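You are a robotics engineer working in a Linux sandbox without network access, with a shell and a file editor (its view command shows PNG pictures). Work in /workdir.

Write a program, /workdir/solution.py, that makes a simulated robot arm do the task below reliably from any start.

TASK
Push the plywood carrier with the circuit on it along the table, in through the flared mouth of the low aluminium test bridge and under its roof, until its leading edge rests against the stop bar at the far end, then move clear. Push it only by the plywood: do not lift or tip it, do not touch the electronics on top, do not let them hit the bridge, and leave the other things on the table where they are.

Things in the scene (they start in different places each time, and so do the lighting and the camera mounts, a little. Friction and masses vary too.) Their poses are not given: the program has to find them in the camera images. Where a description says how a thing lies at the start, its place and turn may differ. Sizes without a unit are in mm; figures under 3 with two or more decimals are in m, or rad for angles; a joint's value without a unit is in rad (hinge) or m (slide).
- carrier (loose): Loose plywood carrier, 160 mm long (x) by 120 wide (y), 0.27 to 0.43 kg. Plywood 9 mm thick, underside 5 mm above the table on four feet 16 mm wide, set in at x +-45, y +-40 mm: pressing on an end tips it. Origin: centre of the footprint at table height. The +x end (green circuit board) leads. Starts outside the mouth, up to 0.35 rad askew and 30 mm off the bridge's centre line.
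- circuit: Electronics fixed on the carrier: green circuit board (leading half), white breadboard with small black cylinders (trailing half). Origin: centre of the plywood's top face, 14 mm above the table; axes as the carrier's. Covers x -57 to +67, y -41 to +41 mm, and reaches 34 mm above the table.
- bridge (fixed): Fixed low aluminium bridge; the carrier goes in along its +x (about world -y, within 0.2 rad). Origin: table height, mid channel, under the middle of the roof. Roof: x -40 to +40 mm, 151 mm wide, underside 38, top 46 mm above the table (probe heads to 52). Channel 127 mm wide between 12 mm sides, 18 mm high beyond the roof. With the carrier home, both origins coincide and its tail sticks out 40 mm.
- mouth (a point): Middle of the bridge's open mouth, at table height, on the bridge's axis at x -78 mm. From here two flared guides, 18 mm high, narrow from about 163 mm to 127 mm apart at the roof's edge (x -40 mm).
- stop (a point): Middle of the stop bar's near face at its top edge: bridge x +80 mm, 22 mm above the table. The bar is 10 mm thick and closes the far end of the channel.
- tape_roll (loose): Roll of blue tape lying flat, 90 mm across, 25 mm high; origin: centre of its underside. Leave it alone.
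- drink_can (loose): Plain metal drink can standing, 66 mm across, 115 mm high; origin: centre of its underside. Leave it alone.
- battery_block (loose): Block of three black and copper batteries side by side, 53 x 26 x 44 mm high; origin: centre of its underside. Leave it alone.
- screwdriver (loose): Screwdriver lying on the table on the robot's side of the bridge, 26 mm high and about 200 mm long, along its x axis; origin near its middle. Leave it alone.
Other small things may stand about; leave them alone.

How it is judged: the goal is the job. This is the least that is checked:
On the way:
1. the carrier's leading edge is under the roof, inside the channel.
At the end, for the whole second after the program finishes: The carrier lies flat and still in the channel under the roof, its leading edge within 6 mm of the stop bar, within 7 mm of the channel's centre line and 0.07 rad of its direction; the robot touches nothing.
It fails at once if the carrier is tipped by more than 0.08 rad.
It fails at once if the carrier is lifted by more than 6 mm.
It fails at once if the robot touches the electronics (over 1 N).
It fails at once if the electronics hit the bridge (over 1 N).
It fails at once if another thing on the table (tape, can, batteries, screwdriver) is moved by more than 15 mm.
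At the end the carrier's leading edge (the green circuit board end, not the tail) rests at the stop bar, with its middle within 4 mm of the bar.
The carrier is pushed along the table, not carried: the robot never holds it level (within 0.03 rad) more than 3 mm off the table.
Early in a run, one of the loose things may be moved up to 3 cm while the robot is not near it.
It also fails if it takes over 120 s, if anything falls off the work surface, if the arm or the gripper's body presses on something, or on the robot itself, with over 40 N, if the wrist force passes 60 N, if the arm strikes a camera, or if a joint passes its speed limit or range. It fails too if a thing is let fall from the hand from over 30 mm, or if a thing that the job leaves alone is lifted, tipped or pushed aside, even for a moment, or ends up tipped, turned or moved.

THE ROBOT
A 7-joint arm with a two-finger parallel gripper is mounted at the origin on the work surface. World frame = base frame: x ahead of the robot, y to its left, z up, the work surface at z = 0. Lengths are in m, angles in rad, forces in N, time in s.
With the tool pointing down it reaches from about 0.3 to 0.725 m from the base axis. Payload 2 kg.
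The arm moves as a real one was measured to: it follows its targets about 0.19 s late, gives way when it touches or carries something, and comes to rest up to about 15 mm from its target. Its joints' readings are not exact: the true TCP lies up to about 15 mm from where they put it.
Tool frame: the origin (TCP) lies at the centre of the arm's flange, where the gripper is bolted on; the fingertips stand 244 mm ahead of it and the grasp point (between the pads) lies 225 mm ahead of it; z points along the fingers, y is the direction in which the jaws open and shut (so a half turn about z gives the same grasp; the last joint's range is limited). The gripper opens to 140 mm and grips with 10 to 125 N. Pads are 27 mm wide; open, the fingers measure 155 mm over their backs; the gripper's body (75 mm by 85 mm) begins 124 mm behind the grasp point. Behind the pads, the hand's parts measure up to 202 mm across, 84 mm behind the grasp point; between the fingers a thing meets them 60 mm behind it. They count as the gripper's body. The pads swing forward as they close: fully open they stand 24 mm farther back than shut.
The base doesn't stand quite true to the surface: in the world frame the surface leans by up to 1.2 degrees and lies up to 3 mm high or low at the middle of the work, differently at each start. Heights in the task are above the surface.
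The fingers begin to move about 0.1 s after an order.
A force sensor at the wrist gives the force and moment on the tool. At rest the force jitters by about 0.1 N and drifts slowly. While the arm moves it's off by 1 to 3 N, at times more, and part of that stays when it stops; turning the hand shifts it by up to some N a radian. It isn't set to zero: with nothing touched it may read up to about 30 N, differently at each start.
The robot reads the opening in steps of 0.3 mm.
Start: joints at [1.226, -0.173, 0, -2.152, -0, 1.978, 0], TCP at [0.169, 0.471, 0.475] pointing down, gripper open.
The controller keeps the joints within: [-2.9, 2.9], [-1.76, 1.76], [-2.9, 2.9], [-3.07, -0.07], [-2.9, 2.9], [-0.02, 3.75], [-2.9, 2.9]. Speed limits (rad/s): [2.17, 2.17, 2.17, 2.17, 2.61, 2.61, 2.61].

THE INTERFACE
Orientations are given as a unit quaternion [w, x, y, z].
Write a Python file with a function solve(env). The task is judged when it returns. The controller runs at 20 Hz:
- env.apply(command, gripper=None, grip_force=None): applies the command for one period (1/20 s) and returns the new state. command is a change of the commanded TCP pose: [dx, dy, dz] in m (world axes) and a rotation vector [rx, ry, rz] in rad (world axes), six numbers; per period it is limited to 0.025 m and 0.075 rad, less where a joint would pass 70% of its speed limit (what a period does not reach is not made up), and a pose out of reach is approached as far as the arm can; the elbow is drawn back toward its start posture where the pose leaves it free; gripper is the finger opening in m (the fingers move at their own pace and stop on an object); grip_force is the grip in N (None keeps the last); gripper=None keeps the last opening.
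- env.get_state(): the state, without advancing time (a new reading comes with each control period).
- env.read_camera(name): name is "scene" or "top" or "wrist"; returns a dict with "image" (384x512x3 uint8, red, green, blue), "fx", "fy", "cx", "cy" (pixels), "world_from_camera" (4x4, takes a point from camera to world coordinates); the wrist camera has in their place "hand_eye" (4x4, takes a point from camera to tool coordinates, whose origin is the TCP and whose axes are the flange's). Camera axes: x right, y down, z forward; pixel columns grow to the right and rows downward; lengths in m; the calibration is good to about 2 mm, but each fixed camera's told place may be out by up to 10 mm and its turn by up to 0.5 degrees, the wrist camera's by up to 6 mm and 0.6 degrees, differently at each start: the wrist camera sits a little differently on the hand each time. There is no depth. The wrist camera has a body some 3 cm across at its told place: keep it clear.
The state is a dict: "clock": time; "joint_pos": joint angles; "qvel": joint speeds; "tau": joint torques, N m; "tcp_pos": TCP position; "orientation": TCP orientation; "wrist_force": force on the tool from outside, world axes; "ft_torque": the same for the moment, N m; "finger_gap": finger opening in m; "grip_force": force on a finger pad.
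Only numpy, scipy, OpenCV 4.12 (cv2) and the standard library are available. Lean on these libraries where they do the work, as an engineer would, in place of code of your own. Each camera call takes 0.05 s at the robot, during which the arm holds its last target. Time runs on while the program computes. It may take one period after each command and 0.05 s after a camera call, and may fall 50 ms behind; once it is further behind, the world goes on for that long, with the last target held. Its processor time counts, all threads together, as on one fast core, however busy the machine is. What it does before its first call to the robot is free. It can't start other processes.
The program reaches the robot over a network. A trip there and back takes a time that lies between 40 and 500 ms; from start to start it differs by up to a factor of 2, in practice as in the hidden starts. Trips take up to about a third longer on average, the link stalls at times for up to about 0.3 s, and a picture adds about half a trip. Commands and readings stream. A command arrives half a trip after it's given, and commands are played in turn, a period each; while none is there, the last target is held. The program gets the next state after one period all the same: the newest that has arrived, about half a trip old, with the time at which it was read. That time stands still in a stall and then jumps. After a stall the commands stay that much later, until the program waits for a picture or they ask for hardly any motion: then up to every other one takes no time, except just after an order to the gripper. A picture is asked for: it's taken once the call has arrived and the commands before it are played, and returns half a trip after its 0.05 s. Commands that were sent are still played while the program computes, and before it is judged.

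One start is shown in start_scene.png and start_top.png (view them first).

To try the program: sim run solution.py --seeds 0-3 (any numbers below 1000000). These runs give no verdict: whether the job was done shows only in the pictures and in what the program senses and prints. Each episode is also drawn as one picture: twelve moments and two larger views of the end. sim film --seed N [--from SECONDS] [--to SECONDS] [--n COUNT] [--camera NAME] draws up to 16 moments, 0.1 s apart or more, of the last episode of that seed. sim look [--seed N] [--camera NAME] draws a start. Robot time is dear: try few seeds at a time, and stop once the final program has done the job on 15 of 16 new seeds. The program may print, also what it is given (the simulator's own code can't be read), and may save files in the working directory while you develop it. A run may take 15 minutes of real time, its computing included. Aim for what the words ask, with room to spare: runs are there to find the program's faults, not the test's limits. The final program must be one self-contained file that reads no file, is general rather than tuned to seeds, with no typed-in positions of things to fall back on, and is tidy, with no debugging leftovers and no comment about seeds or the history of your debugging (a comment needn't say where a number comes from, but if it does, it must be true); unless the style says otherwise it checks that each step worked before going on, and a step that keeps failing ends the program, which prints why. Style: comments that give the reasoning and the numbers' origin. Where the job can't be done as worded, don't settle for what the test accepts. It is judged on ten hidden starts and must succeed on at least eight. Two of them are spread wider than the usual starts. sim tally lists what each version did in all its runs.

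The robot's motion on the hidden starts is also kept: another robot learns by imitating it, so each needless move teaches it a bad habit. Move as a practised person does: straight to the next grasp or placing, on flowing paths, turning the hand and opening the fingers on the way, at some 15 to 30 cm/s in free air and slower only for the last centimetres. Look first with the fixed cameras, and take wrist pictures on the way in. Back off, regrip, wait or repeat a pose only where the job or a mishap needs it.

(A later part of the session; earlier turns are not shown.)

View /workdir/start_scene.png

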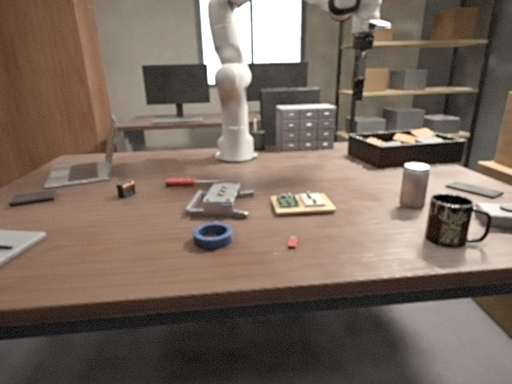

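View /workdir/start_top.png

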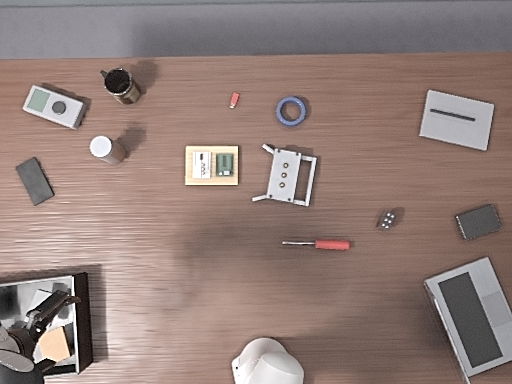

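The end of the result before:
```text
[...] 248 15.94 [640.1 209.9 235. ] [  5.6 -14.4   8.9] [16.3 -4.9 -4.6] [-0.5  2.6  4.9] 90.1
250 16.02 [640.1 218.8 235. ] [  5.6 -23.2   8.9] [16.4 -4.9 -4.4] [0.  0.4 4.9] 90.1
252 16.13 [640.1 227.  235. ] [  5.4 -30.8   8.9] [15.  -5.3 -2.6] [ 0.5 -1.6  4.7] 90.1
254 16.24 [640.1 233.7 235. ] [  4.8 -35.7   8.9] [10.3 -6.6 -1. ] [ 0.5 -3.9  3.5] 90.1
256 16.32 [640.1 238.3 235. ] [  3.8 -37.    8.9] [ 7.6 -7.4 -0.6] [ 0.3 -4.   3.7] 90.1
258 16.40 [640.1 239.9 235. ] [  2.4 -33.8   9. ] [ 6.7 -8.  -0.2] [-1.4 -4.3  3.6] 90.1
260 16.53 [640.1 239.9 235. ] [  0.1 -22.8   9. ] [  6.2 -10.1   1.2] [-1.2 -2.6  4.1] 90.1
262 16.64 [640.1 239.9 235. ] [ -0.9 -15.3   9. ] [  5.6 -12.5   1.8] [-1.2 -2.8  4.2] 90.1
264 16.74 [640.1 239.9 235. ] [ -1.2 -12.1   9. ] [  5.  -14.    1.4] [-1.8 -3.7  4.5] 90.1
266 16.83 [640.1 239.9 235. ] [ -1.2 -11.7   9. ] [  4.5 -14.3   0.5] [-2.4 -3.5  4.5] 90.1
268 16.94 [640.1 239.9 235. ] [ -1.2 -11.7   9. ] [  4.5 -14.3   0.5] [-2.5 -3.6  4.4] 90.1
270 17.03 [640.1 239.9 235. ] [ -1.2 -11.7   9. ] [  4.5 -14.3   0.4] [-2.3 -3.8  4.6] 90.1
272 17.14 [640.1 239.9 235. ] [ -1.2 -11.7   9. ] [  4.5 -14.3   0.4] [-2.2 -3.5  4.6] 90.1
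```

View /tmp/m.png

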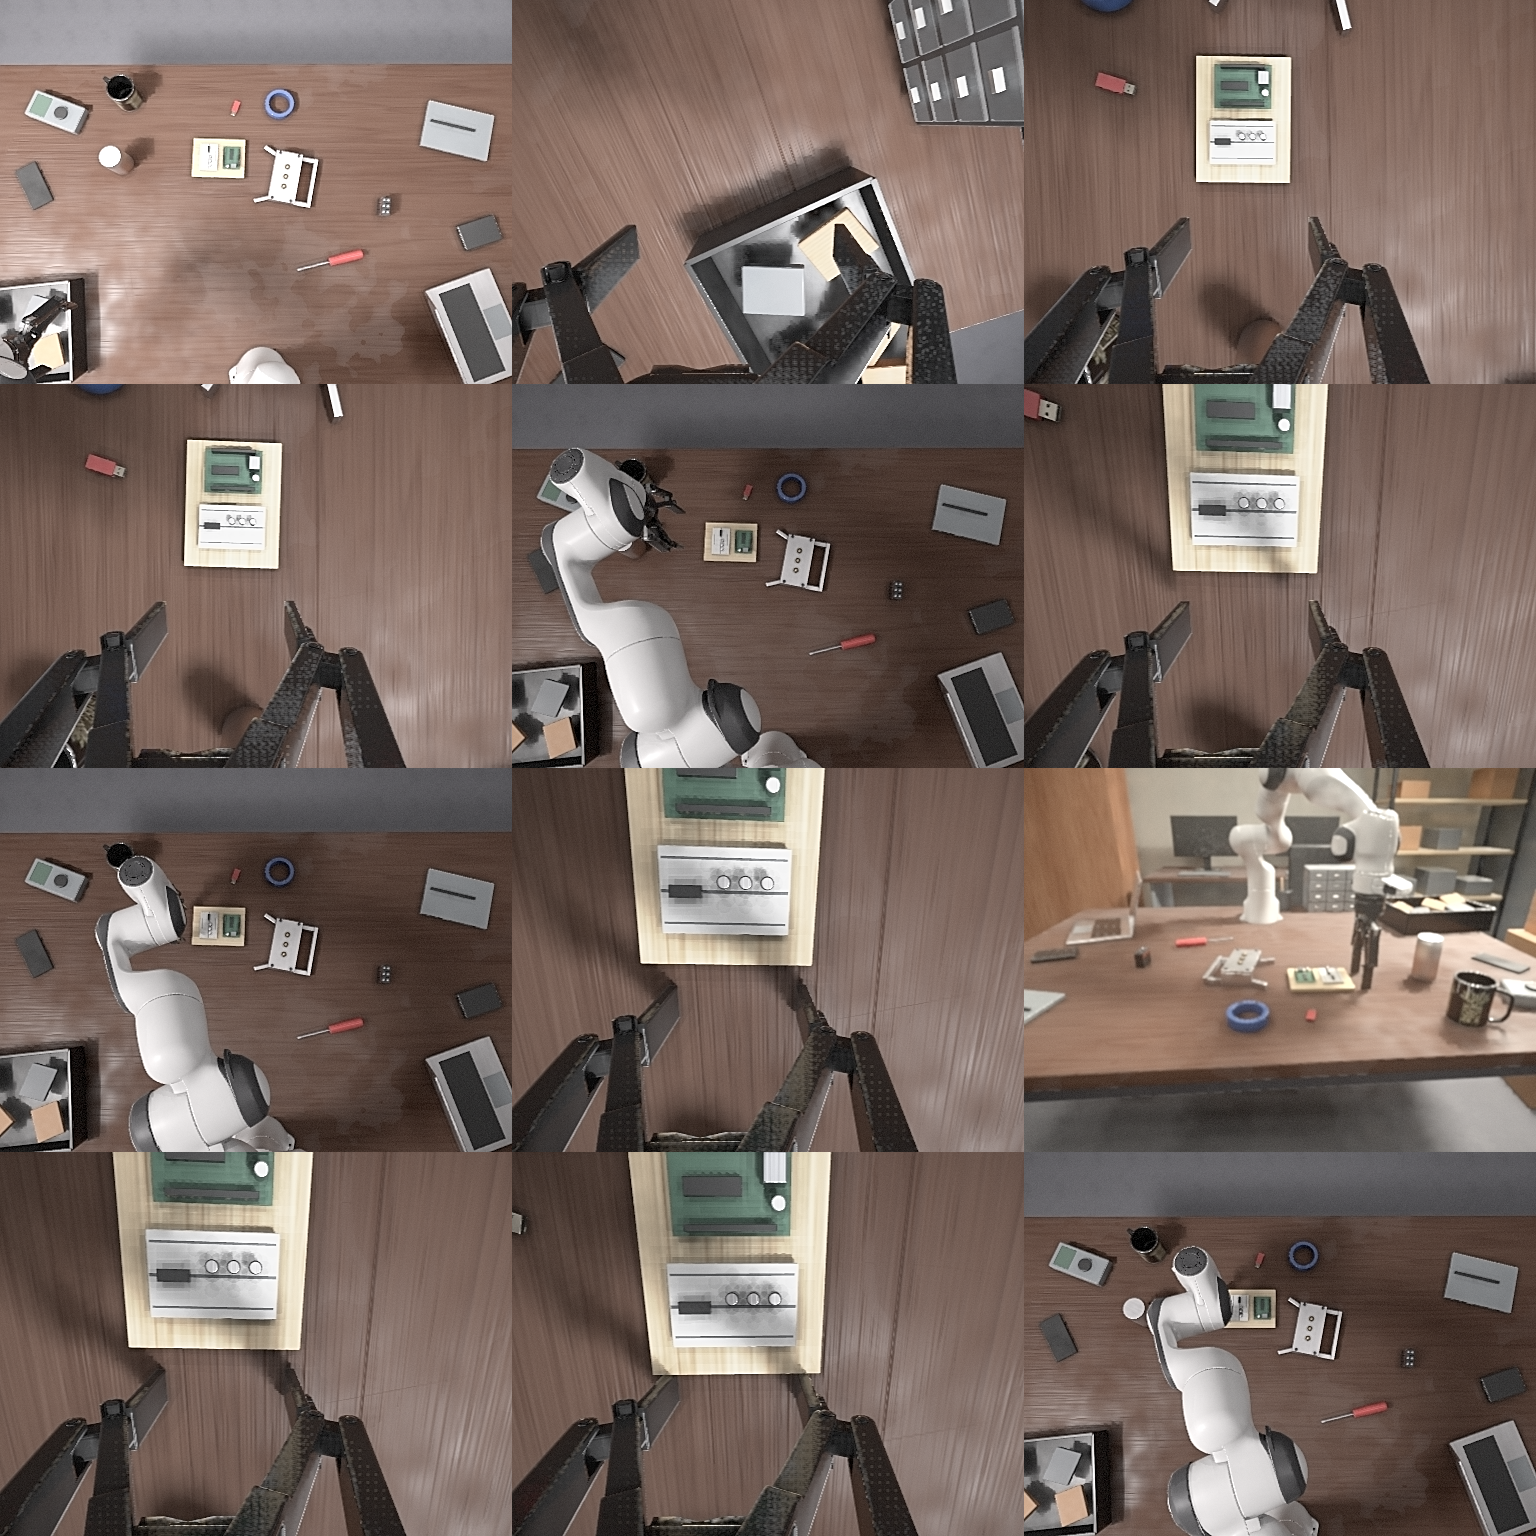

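```bash
cd /workdir; python3 -c "
import pickle,numpy as np,cv2
log,pics=pickle.load(open('dev/p1.pkl','rb'))
rows=[]
for k,g in((1,.14),(3,.09),(7,.09)):
    c=pics[k][1]; im=c['image'][:,:,::-1]
    im=(255*(im/255.)**.7).astype(np.uint8)
    big=cv2.resize(im,None,fx=6,fy=6,interpolation=cv2.INTER_CUBIC)
    H=np.linalg.inv(c['hand_eye']); zt=.22 if g>.1 else .2357
    def pr(P): p=H[:3,:3]@P+H[:3,3]; return tuple(int(x) for x in ((c['fx']*p[0]/p[2]+c['cx']+.5)*6,(c['fy']*p[1]/p[2]+c['cy']+.5)*6))
    for s in(1,-1):
        q=[pr(np.array(P)) for P in [(-.0135,s*g/2,zt-.065),(-.0135,s*g/2,zt),(.0135,s*g/2,zt),(.0135,s*g/2,zt-.065)]]
        for p in q: cv2.circle(big,p,3,(0,255,0),-1)
    x0=(50,290) if g>.1 else (90,250)
    rows.append(np.hstack([big[205*6:305*6,x*6:(x+100)*6] for x in x0]))
cv2.imwrite('/tmp/m.png',np.vstack(rows))
"
```

View /tmp/m.png

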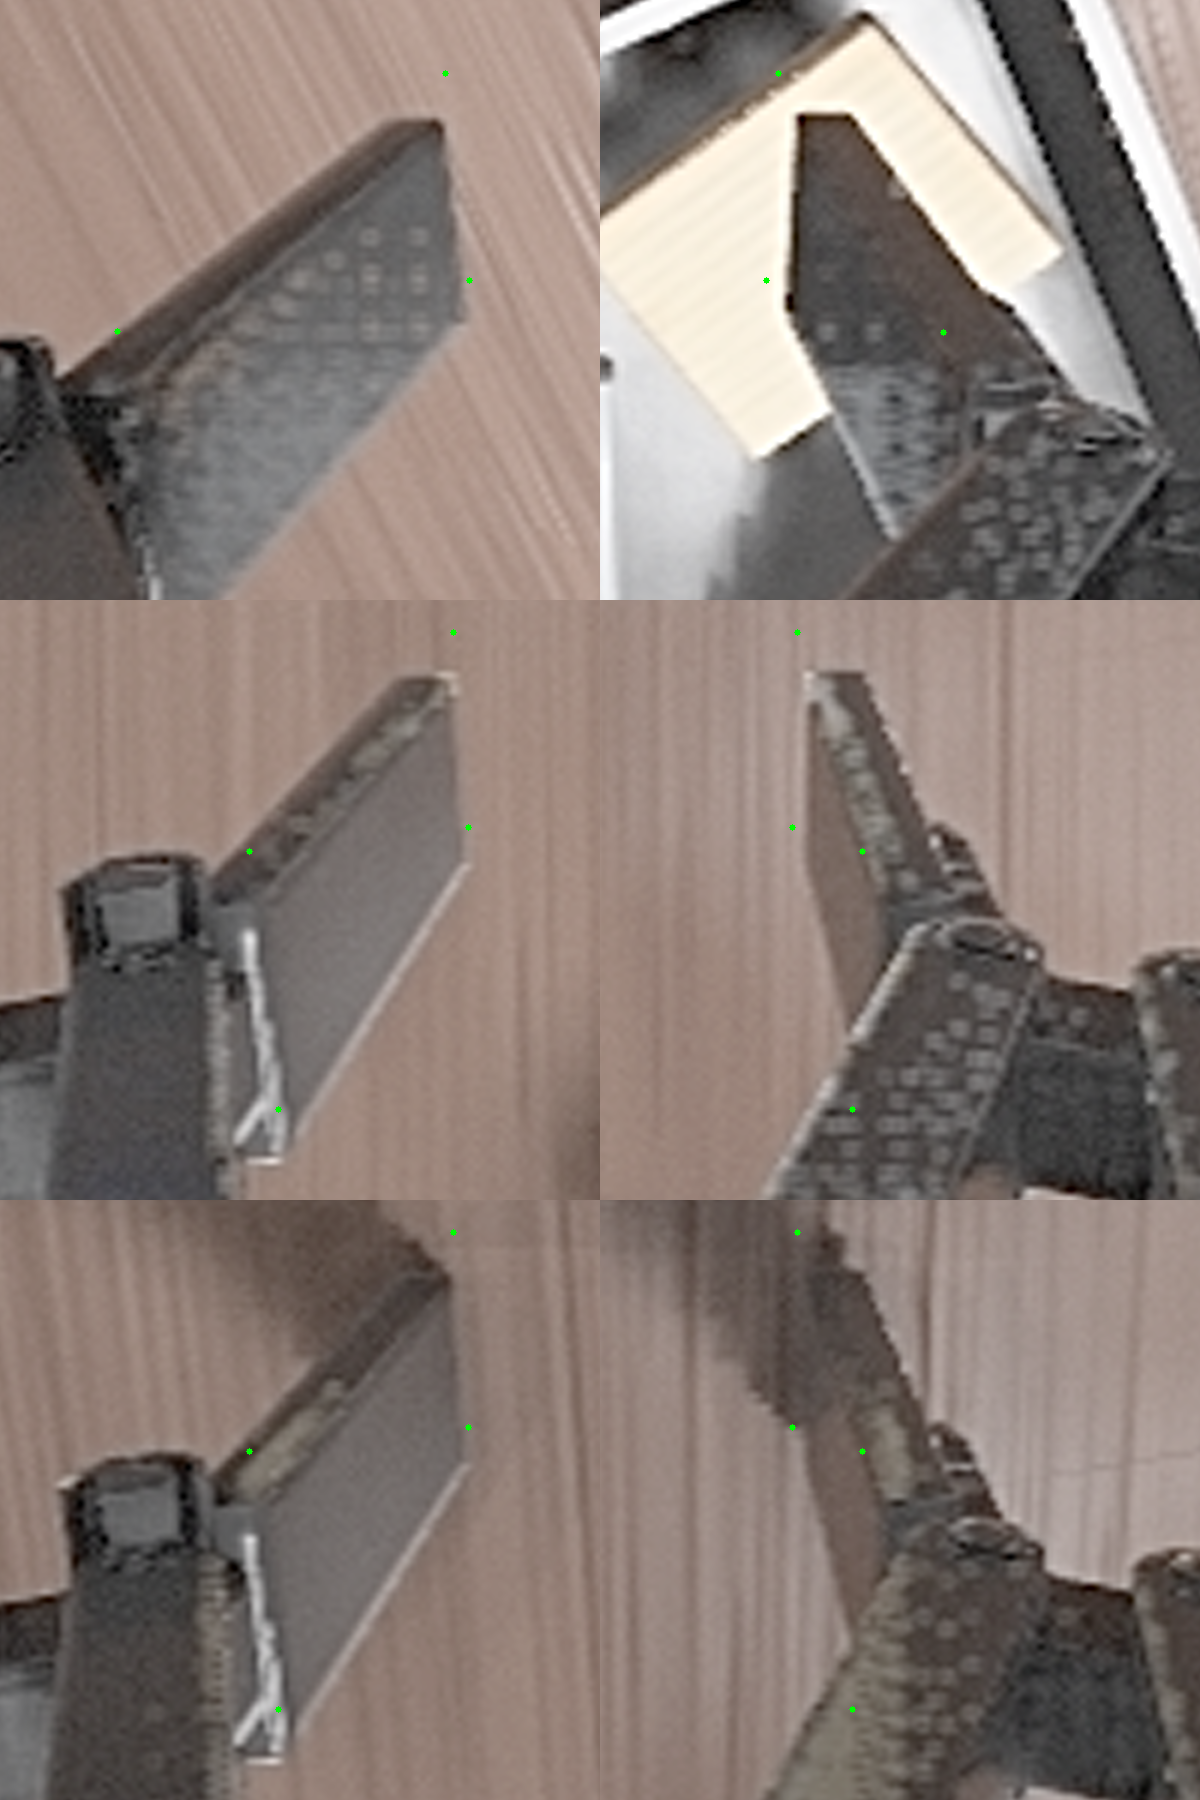

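```bash
cd /workdir; cat > dev/vis.py <<'E'
import cv2
import numpy as np
from scipy.ndimage import map_coordinates
from scipy.optimize import least_squares
from scipy.spatial.transform import Rotation
cv2.setNumThreads(1)
HALF_L, HALF_W, PLY_TOP = 0.080, 0.060, 0.014
ROOF_HALF_L, ROOF_HALF_W, ROOF_TOP = 0.040, 0.0755, 0.046
CHANNEL_HALF, MOUTH_HALF, MOUTH_X, WALL, WALL_TOP = 0.0635, 0.0815, -0.078, 0.012, 0.018
def box(x0, x1, y0, y1):
    return np.array([[x0, y0], [x1, y0], [x1, y1], [x0, y1]])
def guide(side):
    root, tip = np.array([-ROOF_HALF_L, CHANNEL_HALF]), np.array([MOUTH_X, MOUTH_HALF])
    along = (tip - root) / np.linalg.norm(tip - root)
    out = WALL * np.array([along[1], -along[0]])
    return (np.array([tip, root, root + out, tip + out]) * [1, side])[::side]
PLYWOOD = box(-HALF_L, HALF_L, -HALF_W, HALF_W)
ROOF = box(-ROOF_HALF_L, ROOF_HALF_L, -ROOF_HALF_W, ROOF_HALF_W)
def turn(a):
    c,s=np.cos(a),np.sin(a)
    return np.array([[c,-s],[s,c]])
def place(pose, pts): return np.asarray(pts) @ turn(pose[2]).T + pose[:2]
def compose(a,b): return np.r_[place(a,b[:2]),a[2]+b[2]]
def relative(a,b):
    return np.r_[(b[:2]-a[:2])@turn(a[2]), (b[2]-a[2]+np.pi)%(2*np.pi)-np.pi]
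class View:
    def __init__(self, shot, world_from_camera):
        self.image = shot["image"]
        self.K = np.array([[shot["fx"], 0, shot["cx"]], [0, shot["fy"], shot["cy"]], [0, 0, 1]])
        self.eye = world_from_camera[:3,3]
        self.P = self.K @ np.linalg.inv(world_from_camera)[:3]
    def project(self, pts):
        h = pts @ self.P[:, :3].T + self.P[:, 3]
        return h[:, :2] / h[:, 2:]
    def plan_view(self, frame, z, half, cell):
        n=np.round(2*np.asarray(half)/cell).astype(int)+1
        A=np.zeros((4,3)); A[:2,:2]=turn(frame[2])*cell; A[:2,2]=place(frame,-np.asarray(half)); A[2,2]=z; A[3,2]=1
        return cv2.warpPerspective(self.image,self.P@A,tuple(n),flags=cv2.INTER_LINEAR|cv2.WARP_INVERSE_MAP,borderMode=cv2.BORDER_CONSTANT,borderValue=TABLE_RGB)
TABLE_RGB=(150,115,105)
class Model:
    def __init__(self, z, patches, edges, channel):
        self.z,self.patches,self.channel=z,patches,channel
        pts,tan=[],[]
        for a,b,h in edges:
            L=np.linalg.norm(b-a); t=np.arange(.004,L-.003,.004)[:,None]/L
            pts.append(np.c_[a+t*(b-a),np.full(len(t),h)]); tan.append(np.tile((b-a)/L,(len(t),1)))
        self.points=np.vstack(pts); t=np.vstack(tan); self.outward=np.c_[t[:,1],-t[:,0],np.zeros(len(t))]
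def sides(poly,z,which=range(4)): return [(poly[i],poly[(i+1)%4],z) for i in which]
GREY=(205,205,205)
FAR=box(.04,.09,-ROOF_HALF_W,ROOF_HALF_W); WINDOW=box(.04,.08,-CHANNEL_HALF,CHANNEL_HALF)
CARRIER=Model(PLY_TOP,[(PLYWOOD,(240,220,175)),(box(-.057,-.003,-.041,.041),(230,230,230)),(box(.015,.067,-.035,.035),(90,130,105))],sides(PLYWOOD,PLY_TOP),1)
BRIDGE=Model(.035,[(FAR,GREY),(WINDOW,TABLE_RGB),(guide(1),GREY),(guide(-1),GREY),(ROOF,GREY)],
   sides(ROOF,ROOF_TOP)+sides(guide(1),WALL_TOP,[0,2])+sides(guide(-1),WALL_TOP,[0,2])+sides(FAR,WALL_TOP,[0,2]),2)
def colours(rgb):
    """zero-mean-able opponent channels"""
    L=np.log(rgb.astype(np.float32)+20)
    return cv2.transform(L,np.float32([[1/3,1/3,1/3],[3,-3,0],[0,2,-2]]))
def search(view,model,centre,half,angles,cell=.005,z=0):
    reach=.115
    pic=colours(view.plan_view(np.r_[centre[:2],0],model.z+z,np.add(half,reach),cell))
    n=int(round(reach/cell)); best=(-1,None)
    for a in angles:
        t=np.full((2*n+1,2*n+1,3),TABLE_RGB,np.uint8)
        for poly,col in model.patches:
            cv2.fillConvexPoly(t,np.int32(np.round((poly@turn(a).T/cell+n)*16)),col,cv2.LINE_AA,4)
        _,score,_,loc=cv2.minMaxLoc(cv2.matchTemplate(pic,colours(t),cv2.TM_CCOEFF_NORMED))
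        if score>best[0]: best=(score,np.r_[centre[:2]-half+cell*np.array(loc),a])
    return best
def fit(view,model,pose,z=0.,free=(0,1,2),keep=None,reaches=(.010,.005,.003),dbg=None,bias=0.):
    grey=cv2.GaussianBlur(view.image[:,:,model.channel].astype(np.float32),(0,0),.7)
    pts,out=model.points,model.outward
    if keep is not None: m=keep(pts); pts,out=pts[m],out[m]
    p=np.r_[pose,z,0,0]; free=list(free)
    def pix(p,q):
        rot=Rotation.from_rotvec([p[4],p[5],0])*Rotation.from_rotvec([0,0,p[2]])
        return view.project(rot.apply(q)+p[[0,1,3]])
    for reach in reaches:
        uv=pix(p,pts); t=pix(p,pts+1e-3*np.cross([0,0,1],out))-uv
        scale=np.median(np.linalg.norm(t,axis=1))*1e3
        t/=np.linalg.norm(t,axis=1)[:,None]; n=np.c_[t[:,1],-t[:,0]]
        n*=np.sign(np.sum(n*(pix(p,pts+1e-3*out)-uv),1))[:,None]
        r=max(reach*scale,2.); steps=np.arange(-r-.5,r+.6,.25)
        xy=uv[:,None]+steps[:,None]*n[:,None]
        prof=map_coordinates(grey,[xy[...,1],xy[...,0]],order=1,cval=np.nan)
        seen=np.isfinite(prof).all(1)
        fall=np.nan_to_num(prof[:,:-4]-prof[:,4:]); mid=steps[2:-2]
        k=fall.argmax(1); peak=fall.max(1)
        w=np.clip(fall-.5*peak[:,None],0,None)*(abs(mid-mid[k][:,None])<=1.5)
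        ok=seen&(peak>6)&(k>0)&(k<len(mid)-1)
        if ok.sum()<20: return None
        hit=uv[ok]+n[ok]*((w@mid)[ok]/w.sum(1)[ok]-bias)[:,None]
        def res(v):
            q=p.copy(); q[free]=v
            return np.r_[np.sum((pix(q,pts[ok])-hit)*n[ok],1),q[4:]/.02]
        s=least_squares(res,p[free],loss='cauchy',f_scale=max(.4,r/6),x_scale=.01,max_nfev=12,xtol=1e-5,ftol=1e-4)
        p[free]=s.x
    good=abs(s.fun[:-2])<.8
    if dbg is not None: dbg.append((pix(p,pts),hit,good))
    return p,good.sum()/seen.sum(),int(good.sum()),np.sqrt(np.mean(s.fun[:-2][good]**2))
def flange(s):
    T=np.eye(4); q=s['orientation']; T[:3,:3]=Rotation.from_quat([*q[1:],q[0]]).as_matrix(); T[:3,3]=s['tcp_pos']; return T
E
for s in $(seq 12 39); do sim look --seed $s --camera top >/dev/null; done
cat > dev/t_top.py <<'E'
import sys,pickle,time; sys.path.insert(0,'dev')
from vis import *
np.set_printoptions(precision=3,suppress=True,linewidth=200)
top=pickle.load(open('dev/p0.pkl','rb'))['top']
tiles=[];rels=[]
for seed,i in enumerate(list(range(1,13))+list(range(14,42))):
    c=dict(top,image=cv2.imread(f'pics/look_{i}.png')[:,:,::-1].copy())
    v=View(c,c['world_from_camera']); t=time.process_time(); d=[]
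    sb,b=search(v,BRIDGE,np.array([.52,0]),np.array([.25,.35]),-np.pi/2+np.arange(-.3,.31,.1))
    fb=fit(v,BRIDGE,b,dbg=d); b=fb[0][:3]
    sc,cc=search(v,CARRIER,place(b,[-.22,0]),np.array([.12,.12]),b[2]+np.arange(-.6,.61,.1))
    fc=fit(v,CARRIER,cc,dbg=d); r=relative(b,fc[0][:3]); rels.append(r)
    print(seed,'%.2f %.2f'%(sb,sc),b,r,np.array(fb[1:]),np.array(fc[1:]),'%.2f'%(time.process_time()-t))
    u=v.project(np.array([[*place(b,[-.1,0]),0]]))[0].astype(int)
    big=cv2.resize(c['image'],None,fx=2,fy=2,interpolation=cv2.INTER_CUBIC)
    for m,h,g in d:
        for p in m: big[int(p[1]*2+1),int(p[0]*2+1)]=(255,0,0)
    tiles.append(big[2*u[1]-90:2*u[1]+90,2*u[0]-160:2*u[0]+160,::-1])
np.save('dev/rels.npy',rels)
cv2.imwrite('/tmp/m.png',np.vstack([np.hstack(tiles[i:i+5]) for i in range(0,40,5)]))
E
python3 dev/t_top.py
cat > dev/t_w.py <<'E'
import sys,pickle,time; sys.path.insert(0,'dev')
from vis import *
np.set_printoptions(precision=4,suppress=True,linewidth=200)
log,pics=pickle.load(open('dev/p1.pkl','rb'))
for n,c,s in pics[2:]:
    if n=='wrist':
        F=flange(s); v=View(c,F@c['hand_eye']); t=time.process_time()
        sc,cc=search(v,CARRIER,np.array([.64,.13]),np.array([.05,.05]),-np.pi/2+np.arange(-.2,.21,.1))
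        f=fit(v,CARRIER,cc,free=range(6)); print(sc,f, 'tip',F[:3,3]+F[:3,2]*.2357,time.process_time()-t)
E
python3 dev/t_w.py
```

View /tmp/m.png

```text
0 0.79 0.81 [ 0.575 -0.073 -1.773] [-0.213  0.024  0.163] [  0.94  158.      0.371] [  0.831 113.      0.461] 0.11
1 0.71 0.74 [ 0.448  0.041 -1.384] [-0.245 -0.006 -0.06 ] [  0.851 143.      0.313] [  1.    136.      0.213] 0.11
2 0.71 0.78 [ 0.449 -0.022 -1.758] [-0.226  0.014 -0.315] [  0.851 143.      0.362] [  1.    136.      0.134] 0.11
3 0.70 0.78 [ 0.571 -0.179 -1.571] [-0.259 -0.003 -0.24 ] [  0.869 146.      0.249] [  1.    136.      0.146] 0.11
4 0.70 0.78 [ 0.505 -0.18  -1.768] [-0.221 -0.009 -0.224] [  0.869 146.      0.304] [  1.    136.      0.379] 0.10
5 0.70 0.78 [ 0.601 -0.196 -1.65 ] [-0.264 -0.004 -0.327] [  0.887 149.      0.308] [  1.    136.      0.134] 0.10
6 0.71 0.79 [ 0.509 -0.091 -1.642] [-0.2    0.008 -0.117] [  0.899 151.      0.251] [  1.    136.      0.098] 0.11
7 0.73 0.75 [ 0.538 -0.094 -1.72 ] [-0.248  0.021  0.23 ] [  0.893 150.      0.327] [  1.    136.      0.177] 0.11
8 0.74 0.85 [ 0.547 -0.068 -1.489] [-0.208 -0.005 -0.094] [  0.905 152.      0.245] [  1.    136.      0.182] 0.11
9 0.67 0.81 [ 0.648 -0.214 -1.446] [-0.215  0.024  0.291] [  0.78  131.      0.353] [  1.    136.      0.232] 0.11
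10 0.74 0.78 [ 0.512 -0.03  -1.744] [-0.231 -0.019  0.235] [  0.833 140.      0.369] [  1.    136.      0.187] 0.10
11 0.66 0.78 [ 0.594 -0.206 -1.76 ] [-0.253  0.025 -0.258] [  0.833 140.      0.321] [  1.    136.      0.338] 0.11
12 0.67 0.75 [ 0.452  0.006 -1.718] [-0.245 -0.016 -0.267] [  0.887 149.      0.298] [  1.    136.      0.195] 0.11
13 0.76 0.75 [ 0.666 -0.172 -1.667] [-0.261  0.027 -0.347] [  0.917 154.      0.259] [  1.    136.      0.102] 0.10
14 0.69 0.73 [ 0.452 -0.006 -1.456] [-0.223  0.004  0.151] [  0.929 156.      0.279] [  1.    136.      0.096] 0.07
15 0.76 0.79 [ 0.492 -0.024 -1.782] [-0.226 -0.022 -0.104] [  0.887 149.      0.31 ] [  1.    136.      0.215] 0.07
16 0.71 0.81 [ 0.422 -0.072 -1.625] [-0.221 -0.029  0.251] [  0.881 148.      0.301] [  1.    136.      0.301] 0.07
17 0.74 0.85 [ 0.635 -0.19  -1.652] [-0.254 -0.006  0.079] [  0.935 157.      0.273] [  1.   136.     0.22] 0.07
18 0.70 0.81 [ 0.569 -0.091 -1.773] [-0.198  0.004  0.055] [  0.899 151.      0.273] [  1.    136.      0.195] 0.07
19 0.72 0.80 [ 0.554 -0.051 -1.761] [-0.245  0.012  0.031] [  0.875 147.      0.292] [  1.    136.      0.103] 0.07
20 0.66 0.77 [ 0.626 -0.195 -1.573] [-0.237 -0.024  0.341] [  0.863 145.      0.248] [  1.    136.      0.157] 0.07
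21 0.69 0.81 [ 0.518 -0.156 -1.725] [-0.226  0.031 -0.278] [  0.851 143.      0.24 ] [  1.    136.      0.168] 0.07
22 0.71 0.73 [ 0.597 -0.131 -1.511] [-0.238  0.029  0.238] [  0.97  163.      0.371] [  1.    136.      0.243] 0.07
23 0.66 0.78 [ 0.585 -0.036 -1.75 ] [-0.221  0.024 -0.205] [  0.869 146.      0.244] [  1.   136.     0.13] 0.07
24 0.76 0.79 [ 0.507 -0.033 -1.602] [-0.229  0.005 -0.29 ] [  0.857 144.      0.286] [  1.    136.      0.106] 0.07
25 0.70 0.77 [ 0.488 -0.166 -1.6  ] [-0.262 -0.016  0.195] [  0.869 146.      0.344] [  0.86  117.      0.394] 0.07
26 0.67 0.76 [ 0.473 -0.141 -1.515] [-0.209  0.005 -0.235] [  0.75  126.      0.325] [  1.    136.      0.407] 0.07
27 0.68 0.78 [ 0.442 -0.146 -1.677] [-0.201  0.016 -0.207] [  0.869 146.      0.395] [  1.    136.      0.251] 0.07
28 0.66 0.71 [ 0.493 -0.172 -1.777] [-0.261 -0.01   0.314] [  0.929 156.      0.316] [  1.    136.      0.264] 0.07
29 0.70 0.76 [ 0.453 -0.155 -1.655] [-0.26  -0.029 -0.083] [  0.976 164.      0.364] [  1.    136.      0.146] 0.07
30 0.70 0.84 [ 0.467 -0.188 -1.514] [-0.214  0.022 -0.274] [  0.869 146.      0.26 ] [  1.    136.      0.101] 0.07
31 0.67 0.78 [ 0.58  -0.082 -1.603] [-0.219 -0.023 -0.237] [  0.863 145.      0.322] [  1.    136.      0.156] 0.07
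32 0.72 0.83 [ 0.493 -0.131 -1.627] [-0.221  0.029  0.119] [  0.946 159.      0.309] [  1.    136.      0.151] 0.07
33 0.80 0.84 [ 0.626 -0.043 -1.702] [-0.231 -0.008  0.006] [  0.875 147.      0.384] [ 0.691 94.     0.455] 0.07
34 0.68 0.72 [ 0.52  -0.19  -1.544] [-0.23   0.016  0.284] [  0.827 139.      0.354] [  1.    136.      0.382] 0.08
35 0.82 0.78 [ 0.566 -0.203 -1.387] [-0.264 -0.03   0.285] [  0.952 160.      0.426] [  1.    136.      0.293] 0.07
36 0.77 0.81 [ 0.466 -0.069 -1.629] [-0.223  0.002  0.259] [  0.887 149.      0.272] [  1.    136.      0.199] 0.07
37 0.71 0.82 [ 0.615 -0.206 -1.482] [-0.246 -0.003 -0.305] [  0.887 149.      0.296] [  1.    136.      0.161] 0.06
38 0.65 0.79 [ 0.508 -0.193 -1.546] [-0.202 -0.027 -0.004] [  0.905 152.      0.278] [  1.    136.      0.171] 0.07
39 0.66 0.77 [ 0.456 -0.122 -1.642] [-0.224  0.019 -0.197] [  0.887 149.      0.323] [  1.    136.      0.301] 0.07
0.770122766494751 (array([ 0.6563,  0.1266, -1.5959,  0.0115,  0.0076, -0.0346]), np.float64(1.0), 136, np.float64(0.12163404772264402)) tip [0.6349 0.2418 0.1757] 0.021341681
0.7873315811157227 (array([ 0.6462,  0.1302, -1.6012,  0.0126,  0.0164, -0.0342]), np.float64(1.0), 136, np.float64(0.12676473244173161)) tip [0.6406 0.2447 0.1756] 0.01967779000000003
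0.720468282699585 (array([ 0.6416,  0.1304, -1.6024,  0.0108,  0.0028, -0.0242]), np.float64(1.0), 98, np.float64(0.08996296409764967)) tip [0.64   0.236  0.0486] 0.02180484199999988
0.5932105779647827 (array([ 0.6406,  0.1307, -1.601 ,  0.0103,  0.0027, -0.0226]), np.float64(1.0), 89, np.float64(0.10114938239476809)) tip [0.6383 0.2393 0.0093] 0.024142474999999886
0.5959495306015015 (array([ 0.6407,  0.1307, -1.6011,  0.0105,  0.0027, -0.022 ]), np.float64(1.0), 89, np.float64(0.10928212145210026)) tip [0.6384 0.2393 0.0095] 0.02392875899999991
0.6755886077880859 (array([ 0.6448,  0.109 , -1.572 ,  0.01  ,  0.0019, -0.0257]), np.float64(1.0), 98, np.float64(0.1059800106441433)) tip [0.6469 0.199  0.0082] 0.02041409000000005
```

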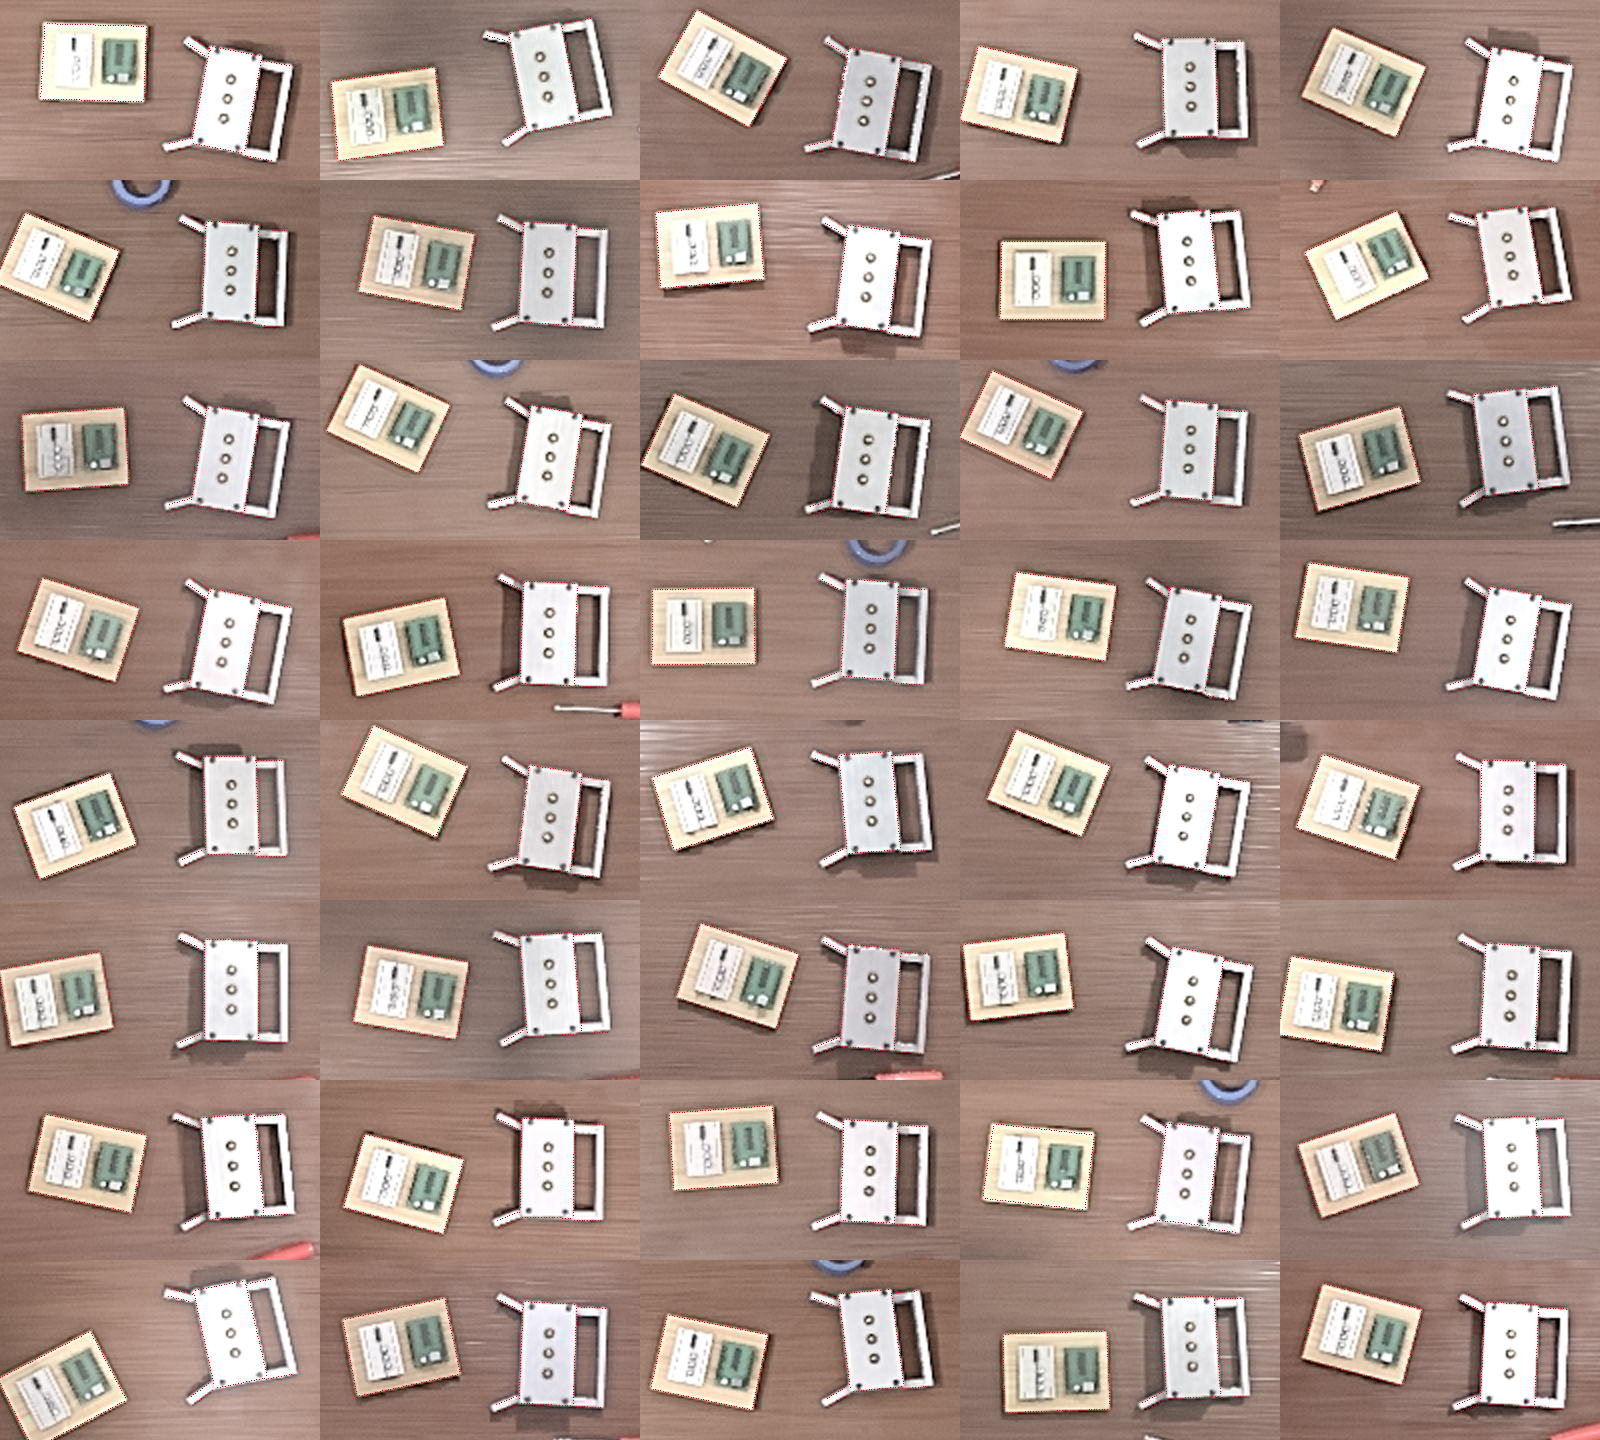

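```bash
cd /workdir; cat > dev/plan.py <<'E'
import sys,time; sys.path.insert(0,'dev')
from vis import *
from scipy.interpolate import BSpline
FEET=box(-.045,.045,-.04,.04)
MU,ARM=.3,.042
SIDES=np.array([[x,y] for x in (.08,.06,.04,.02) for y in (-.06,.06)])
def clearance(path):
    c,s=np.cos(path[:,2:]),np.sin(path[:,2:])
    x=path[:,:1]+c*SIDES[:,0]-s*SIDES[:,1]; y=abs(path[:,1:2]+s*SIDES[:,0]+c*SIDES[:,1])
    slope=(MOUTH_HALF-CHANNEL_HALF)/(-ROOF_HALF_L-MOUTH_X)
    flare=(MOUTH_HALF-slope*(x-MOUTH_X)-y)/np.hypot(1,slope)
    return np.maximum.reduce([MOUTH_X-x-.008,flare-.006,CHANNEL_HALF-y-.003]).min(1)
def demand(path):
    d=np.diff(path,axis=0); a=path[:-1,2]+d[:,2]/2; c,s=np.cos(a),np.sin(a)
    vx=(c*d[:,0]+s*d[:,1])[:,None]-d[:,2:]*FEET[:,1]; vy=(c*d[:,1]-s*d[:,0])[:,None]+d[:,2:]*FEET[:,0]
    n=np.hypot(vx,vy)+1e-9; fx,fy=vx/n,vy/n
    m=((FEET[:,0]+HALF_L)*fy-FEET[:,1]*fx).sum(1); F=np.maximum(fx.sum(1),.1)
    return np.r_[fy.sum(1)/F/MU,m/F/ARM]
U=np.linspace(0,1,33)
B=BSpline.design_matrix(U,np.r_[0,0,0,np.linspace(0,1,6),1,1,1],3).toarray()
def plan(start):
    end=max(-.09,start[0]+.04)
    def path(v): return np.c_[start[0]+U*(end-start[0]),B@np.vstack([start[1:],v.reshape(-1,2),np.zeros((2,2))])]
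    def res(v):
        p=path(v); d=demand(p)
        return np.r_[.3*d,3*np.maximum(abs(d)-.8,0),np.minimum(clearance(p),0)/.0015]
    v0=np.outer(np.linspace(1,0,7)[1:-1]**2,start[1:]).ravel()
    s=least_squares(res,v0,x_scale=np.tile([.01,.1],5),max_nfev=30,ftol=1e-3)
    p=path(s.x); return p,abs(demand(p)).max(),clearance(p).min()
if __name__=='__main__':
    np.set_printoptions(precision=3,suppress=True)
    for i,r in enumerate(np.load('dev/rels.npy')):
        t=time.process_time(); p,d,c=plan(r); print(i,r,'%.2f %.1f'%(d,c*1e3),'maxth %.2f'%abs(p[:,2]).max(),'%.3f'%(time.process_time()-t),'<<<' if d>1 or c<-.002 else '')
E
OMP_NUM_THREADS=1 python3 dev/plan.py
```

```text
0 [-0.213  0.024  0.163] 0.76 -0.1 maxth 0.27 0.015 
1 [-0.245 -0.006 -0.06 ] 0.15 -0.0 maxth 0.08 0.009 
2 [-0.226  0.014 -0.315] 0.20 0.3 maxth 0.31 0.006 
3 [-0.259 -0.003 -0.24 ] 0.29 -0.0 maxth 0.24 0.022 
4 [-0.221 -0.009 -0.224] 0.47 -0.0 maxth 0.22 0.012 
5 [-0.264 -0.004 -0.327] 0.39 -0.0 maxth 0.33 0.014 
6 [-0.2    0.008 -0.117] 0.09 -0.0 maxth 0.12 0.008 
7 [-0.248  0.021  0.23 ] 0.55 -0.0 maxth 0.26 0.013 
8 [-0.208 -0.005 -0.094] 0.27 -0.0 maxth 0.09 0.018 
9 [-0.215  0.024  0.291] 0.81 -0.1 maxth 0.29 0.015 
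10 [-0.231 -0.019  0.235] 0.12 -0.0 maxth 0.23 0.010 
11 [-0.253  0.025 -0.258] 0.13 -0.0 maxth 0.26 0.010 
12 [-0.245 -0.016 -0.267] 0.56 -0.0 maxth 0.27 0.013 
13 [-0.261  0.027 -0.347] 0.10 -0.0 maxth 0.35 0.010 
14 [-0.223  0.004  0.151] 0.28 -0.0 maxth 0.15 0.015 
15 [-0.226 -0.022 -0.104] 0.53 -0.0 maxth 0.26 0.013 
16 [-0.221 -0.029  0.251] 0.23 -0.0 maxth 0.32 0.009 
17 [-0.254 -0.006  0.079] 0.02 -0.0 maxth 0.08 0.006 
18 [-0.198  0.004  0.055] 0.20 -0.0 maxth 0.06 0.015 
19 [-0.245  0.012  0.031] 0.19 -0.0 maxth 0.14 0.017 
20 [-0.237 -0.024  0.341] 0.12 -0.0 maxth 0.34 0.010 
21 [-0.226  0.031 -0.278] 0.21 -0.0 maxth 0.34 0.011 
22 [-0.238  0.029  0.238] 0.77 -0.1 maxth 0.32 0.021 
23 [-0.221  0.024 -0.205] 0.20 -0.0 maxth 0.26 0.020 
24 [-0.229  0.005 -0.29 ] 0.31 -0.0 maxth 0.29 0.013 
25 [-0.262 -0.016  0.195] 0.06 -0.0 maxth 0.20 0.020 
26 [-0.209  0.005 -0.235] 0.25 -0.0 maxth 0.23 0.023 
27 [-0.201  0.016 -0.207] 0.19 -0.0 maxth 0.22 0.011 
28 [-0.261 -0.01   0.314] 0.23 -0.0 maxth 0.31 0.020 
29 [-0.26  -0.029 -0.083] 0.38 -0.0 maxth 0.30 0.016 
30 [-0.214  0.022 -0.274] 0.19 -0.0 maxth 0.28 0.023 
31 [-0.219 -0.023 -0.237] 0.80 -0.1 maxth 0.26 0.020 
32 [-0.221  0.029  0.119] 0.68 -0.1 maxth 0.31 0.024 
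33 [-0.231 -0.008  0.006] 0.14 -0.0 maxth 0.10 0.012 
34 [-0.23   0.016  0.284] 0.69 -0.1 maxth 0.28 0.021 
35 [-0.264 -0.03   0.285] 0.14 -0.0 maxth 0.29 0.013 
36 [-0.223  0.002  0.259] 0.41 -0.0 maxth 0.26 0.012 
37 [-0.246 -0.003 -0.305] 0.42 -0.0 maxth 0.31 0.018 
38 [-0.202 -0.027 -0.004] 0.64 -0.1 maxth 0.31 0.019 
39 [-0.224  0.019 -0.197] 0.14 -0.0 maxth 0.22 0.015
```

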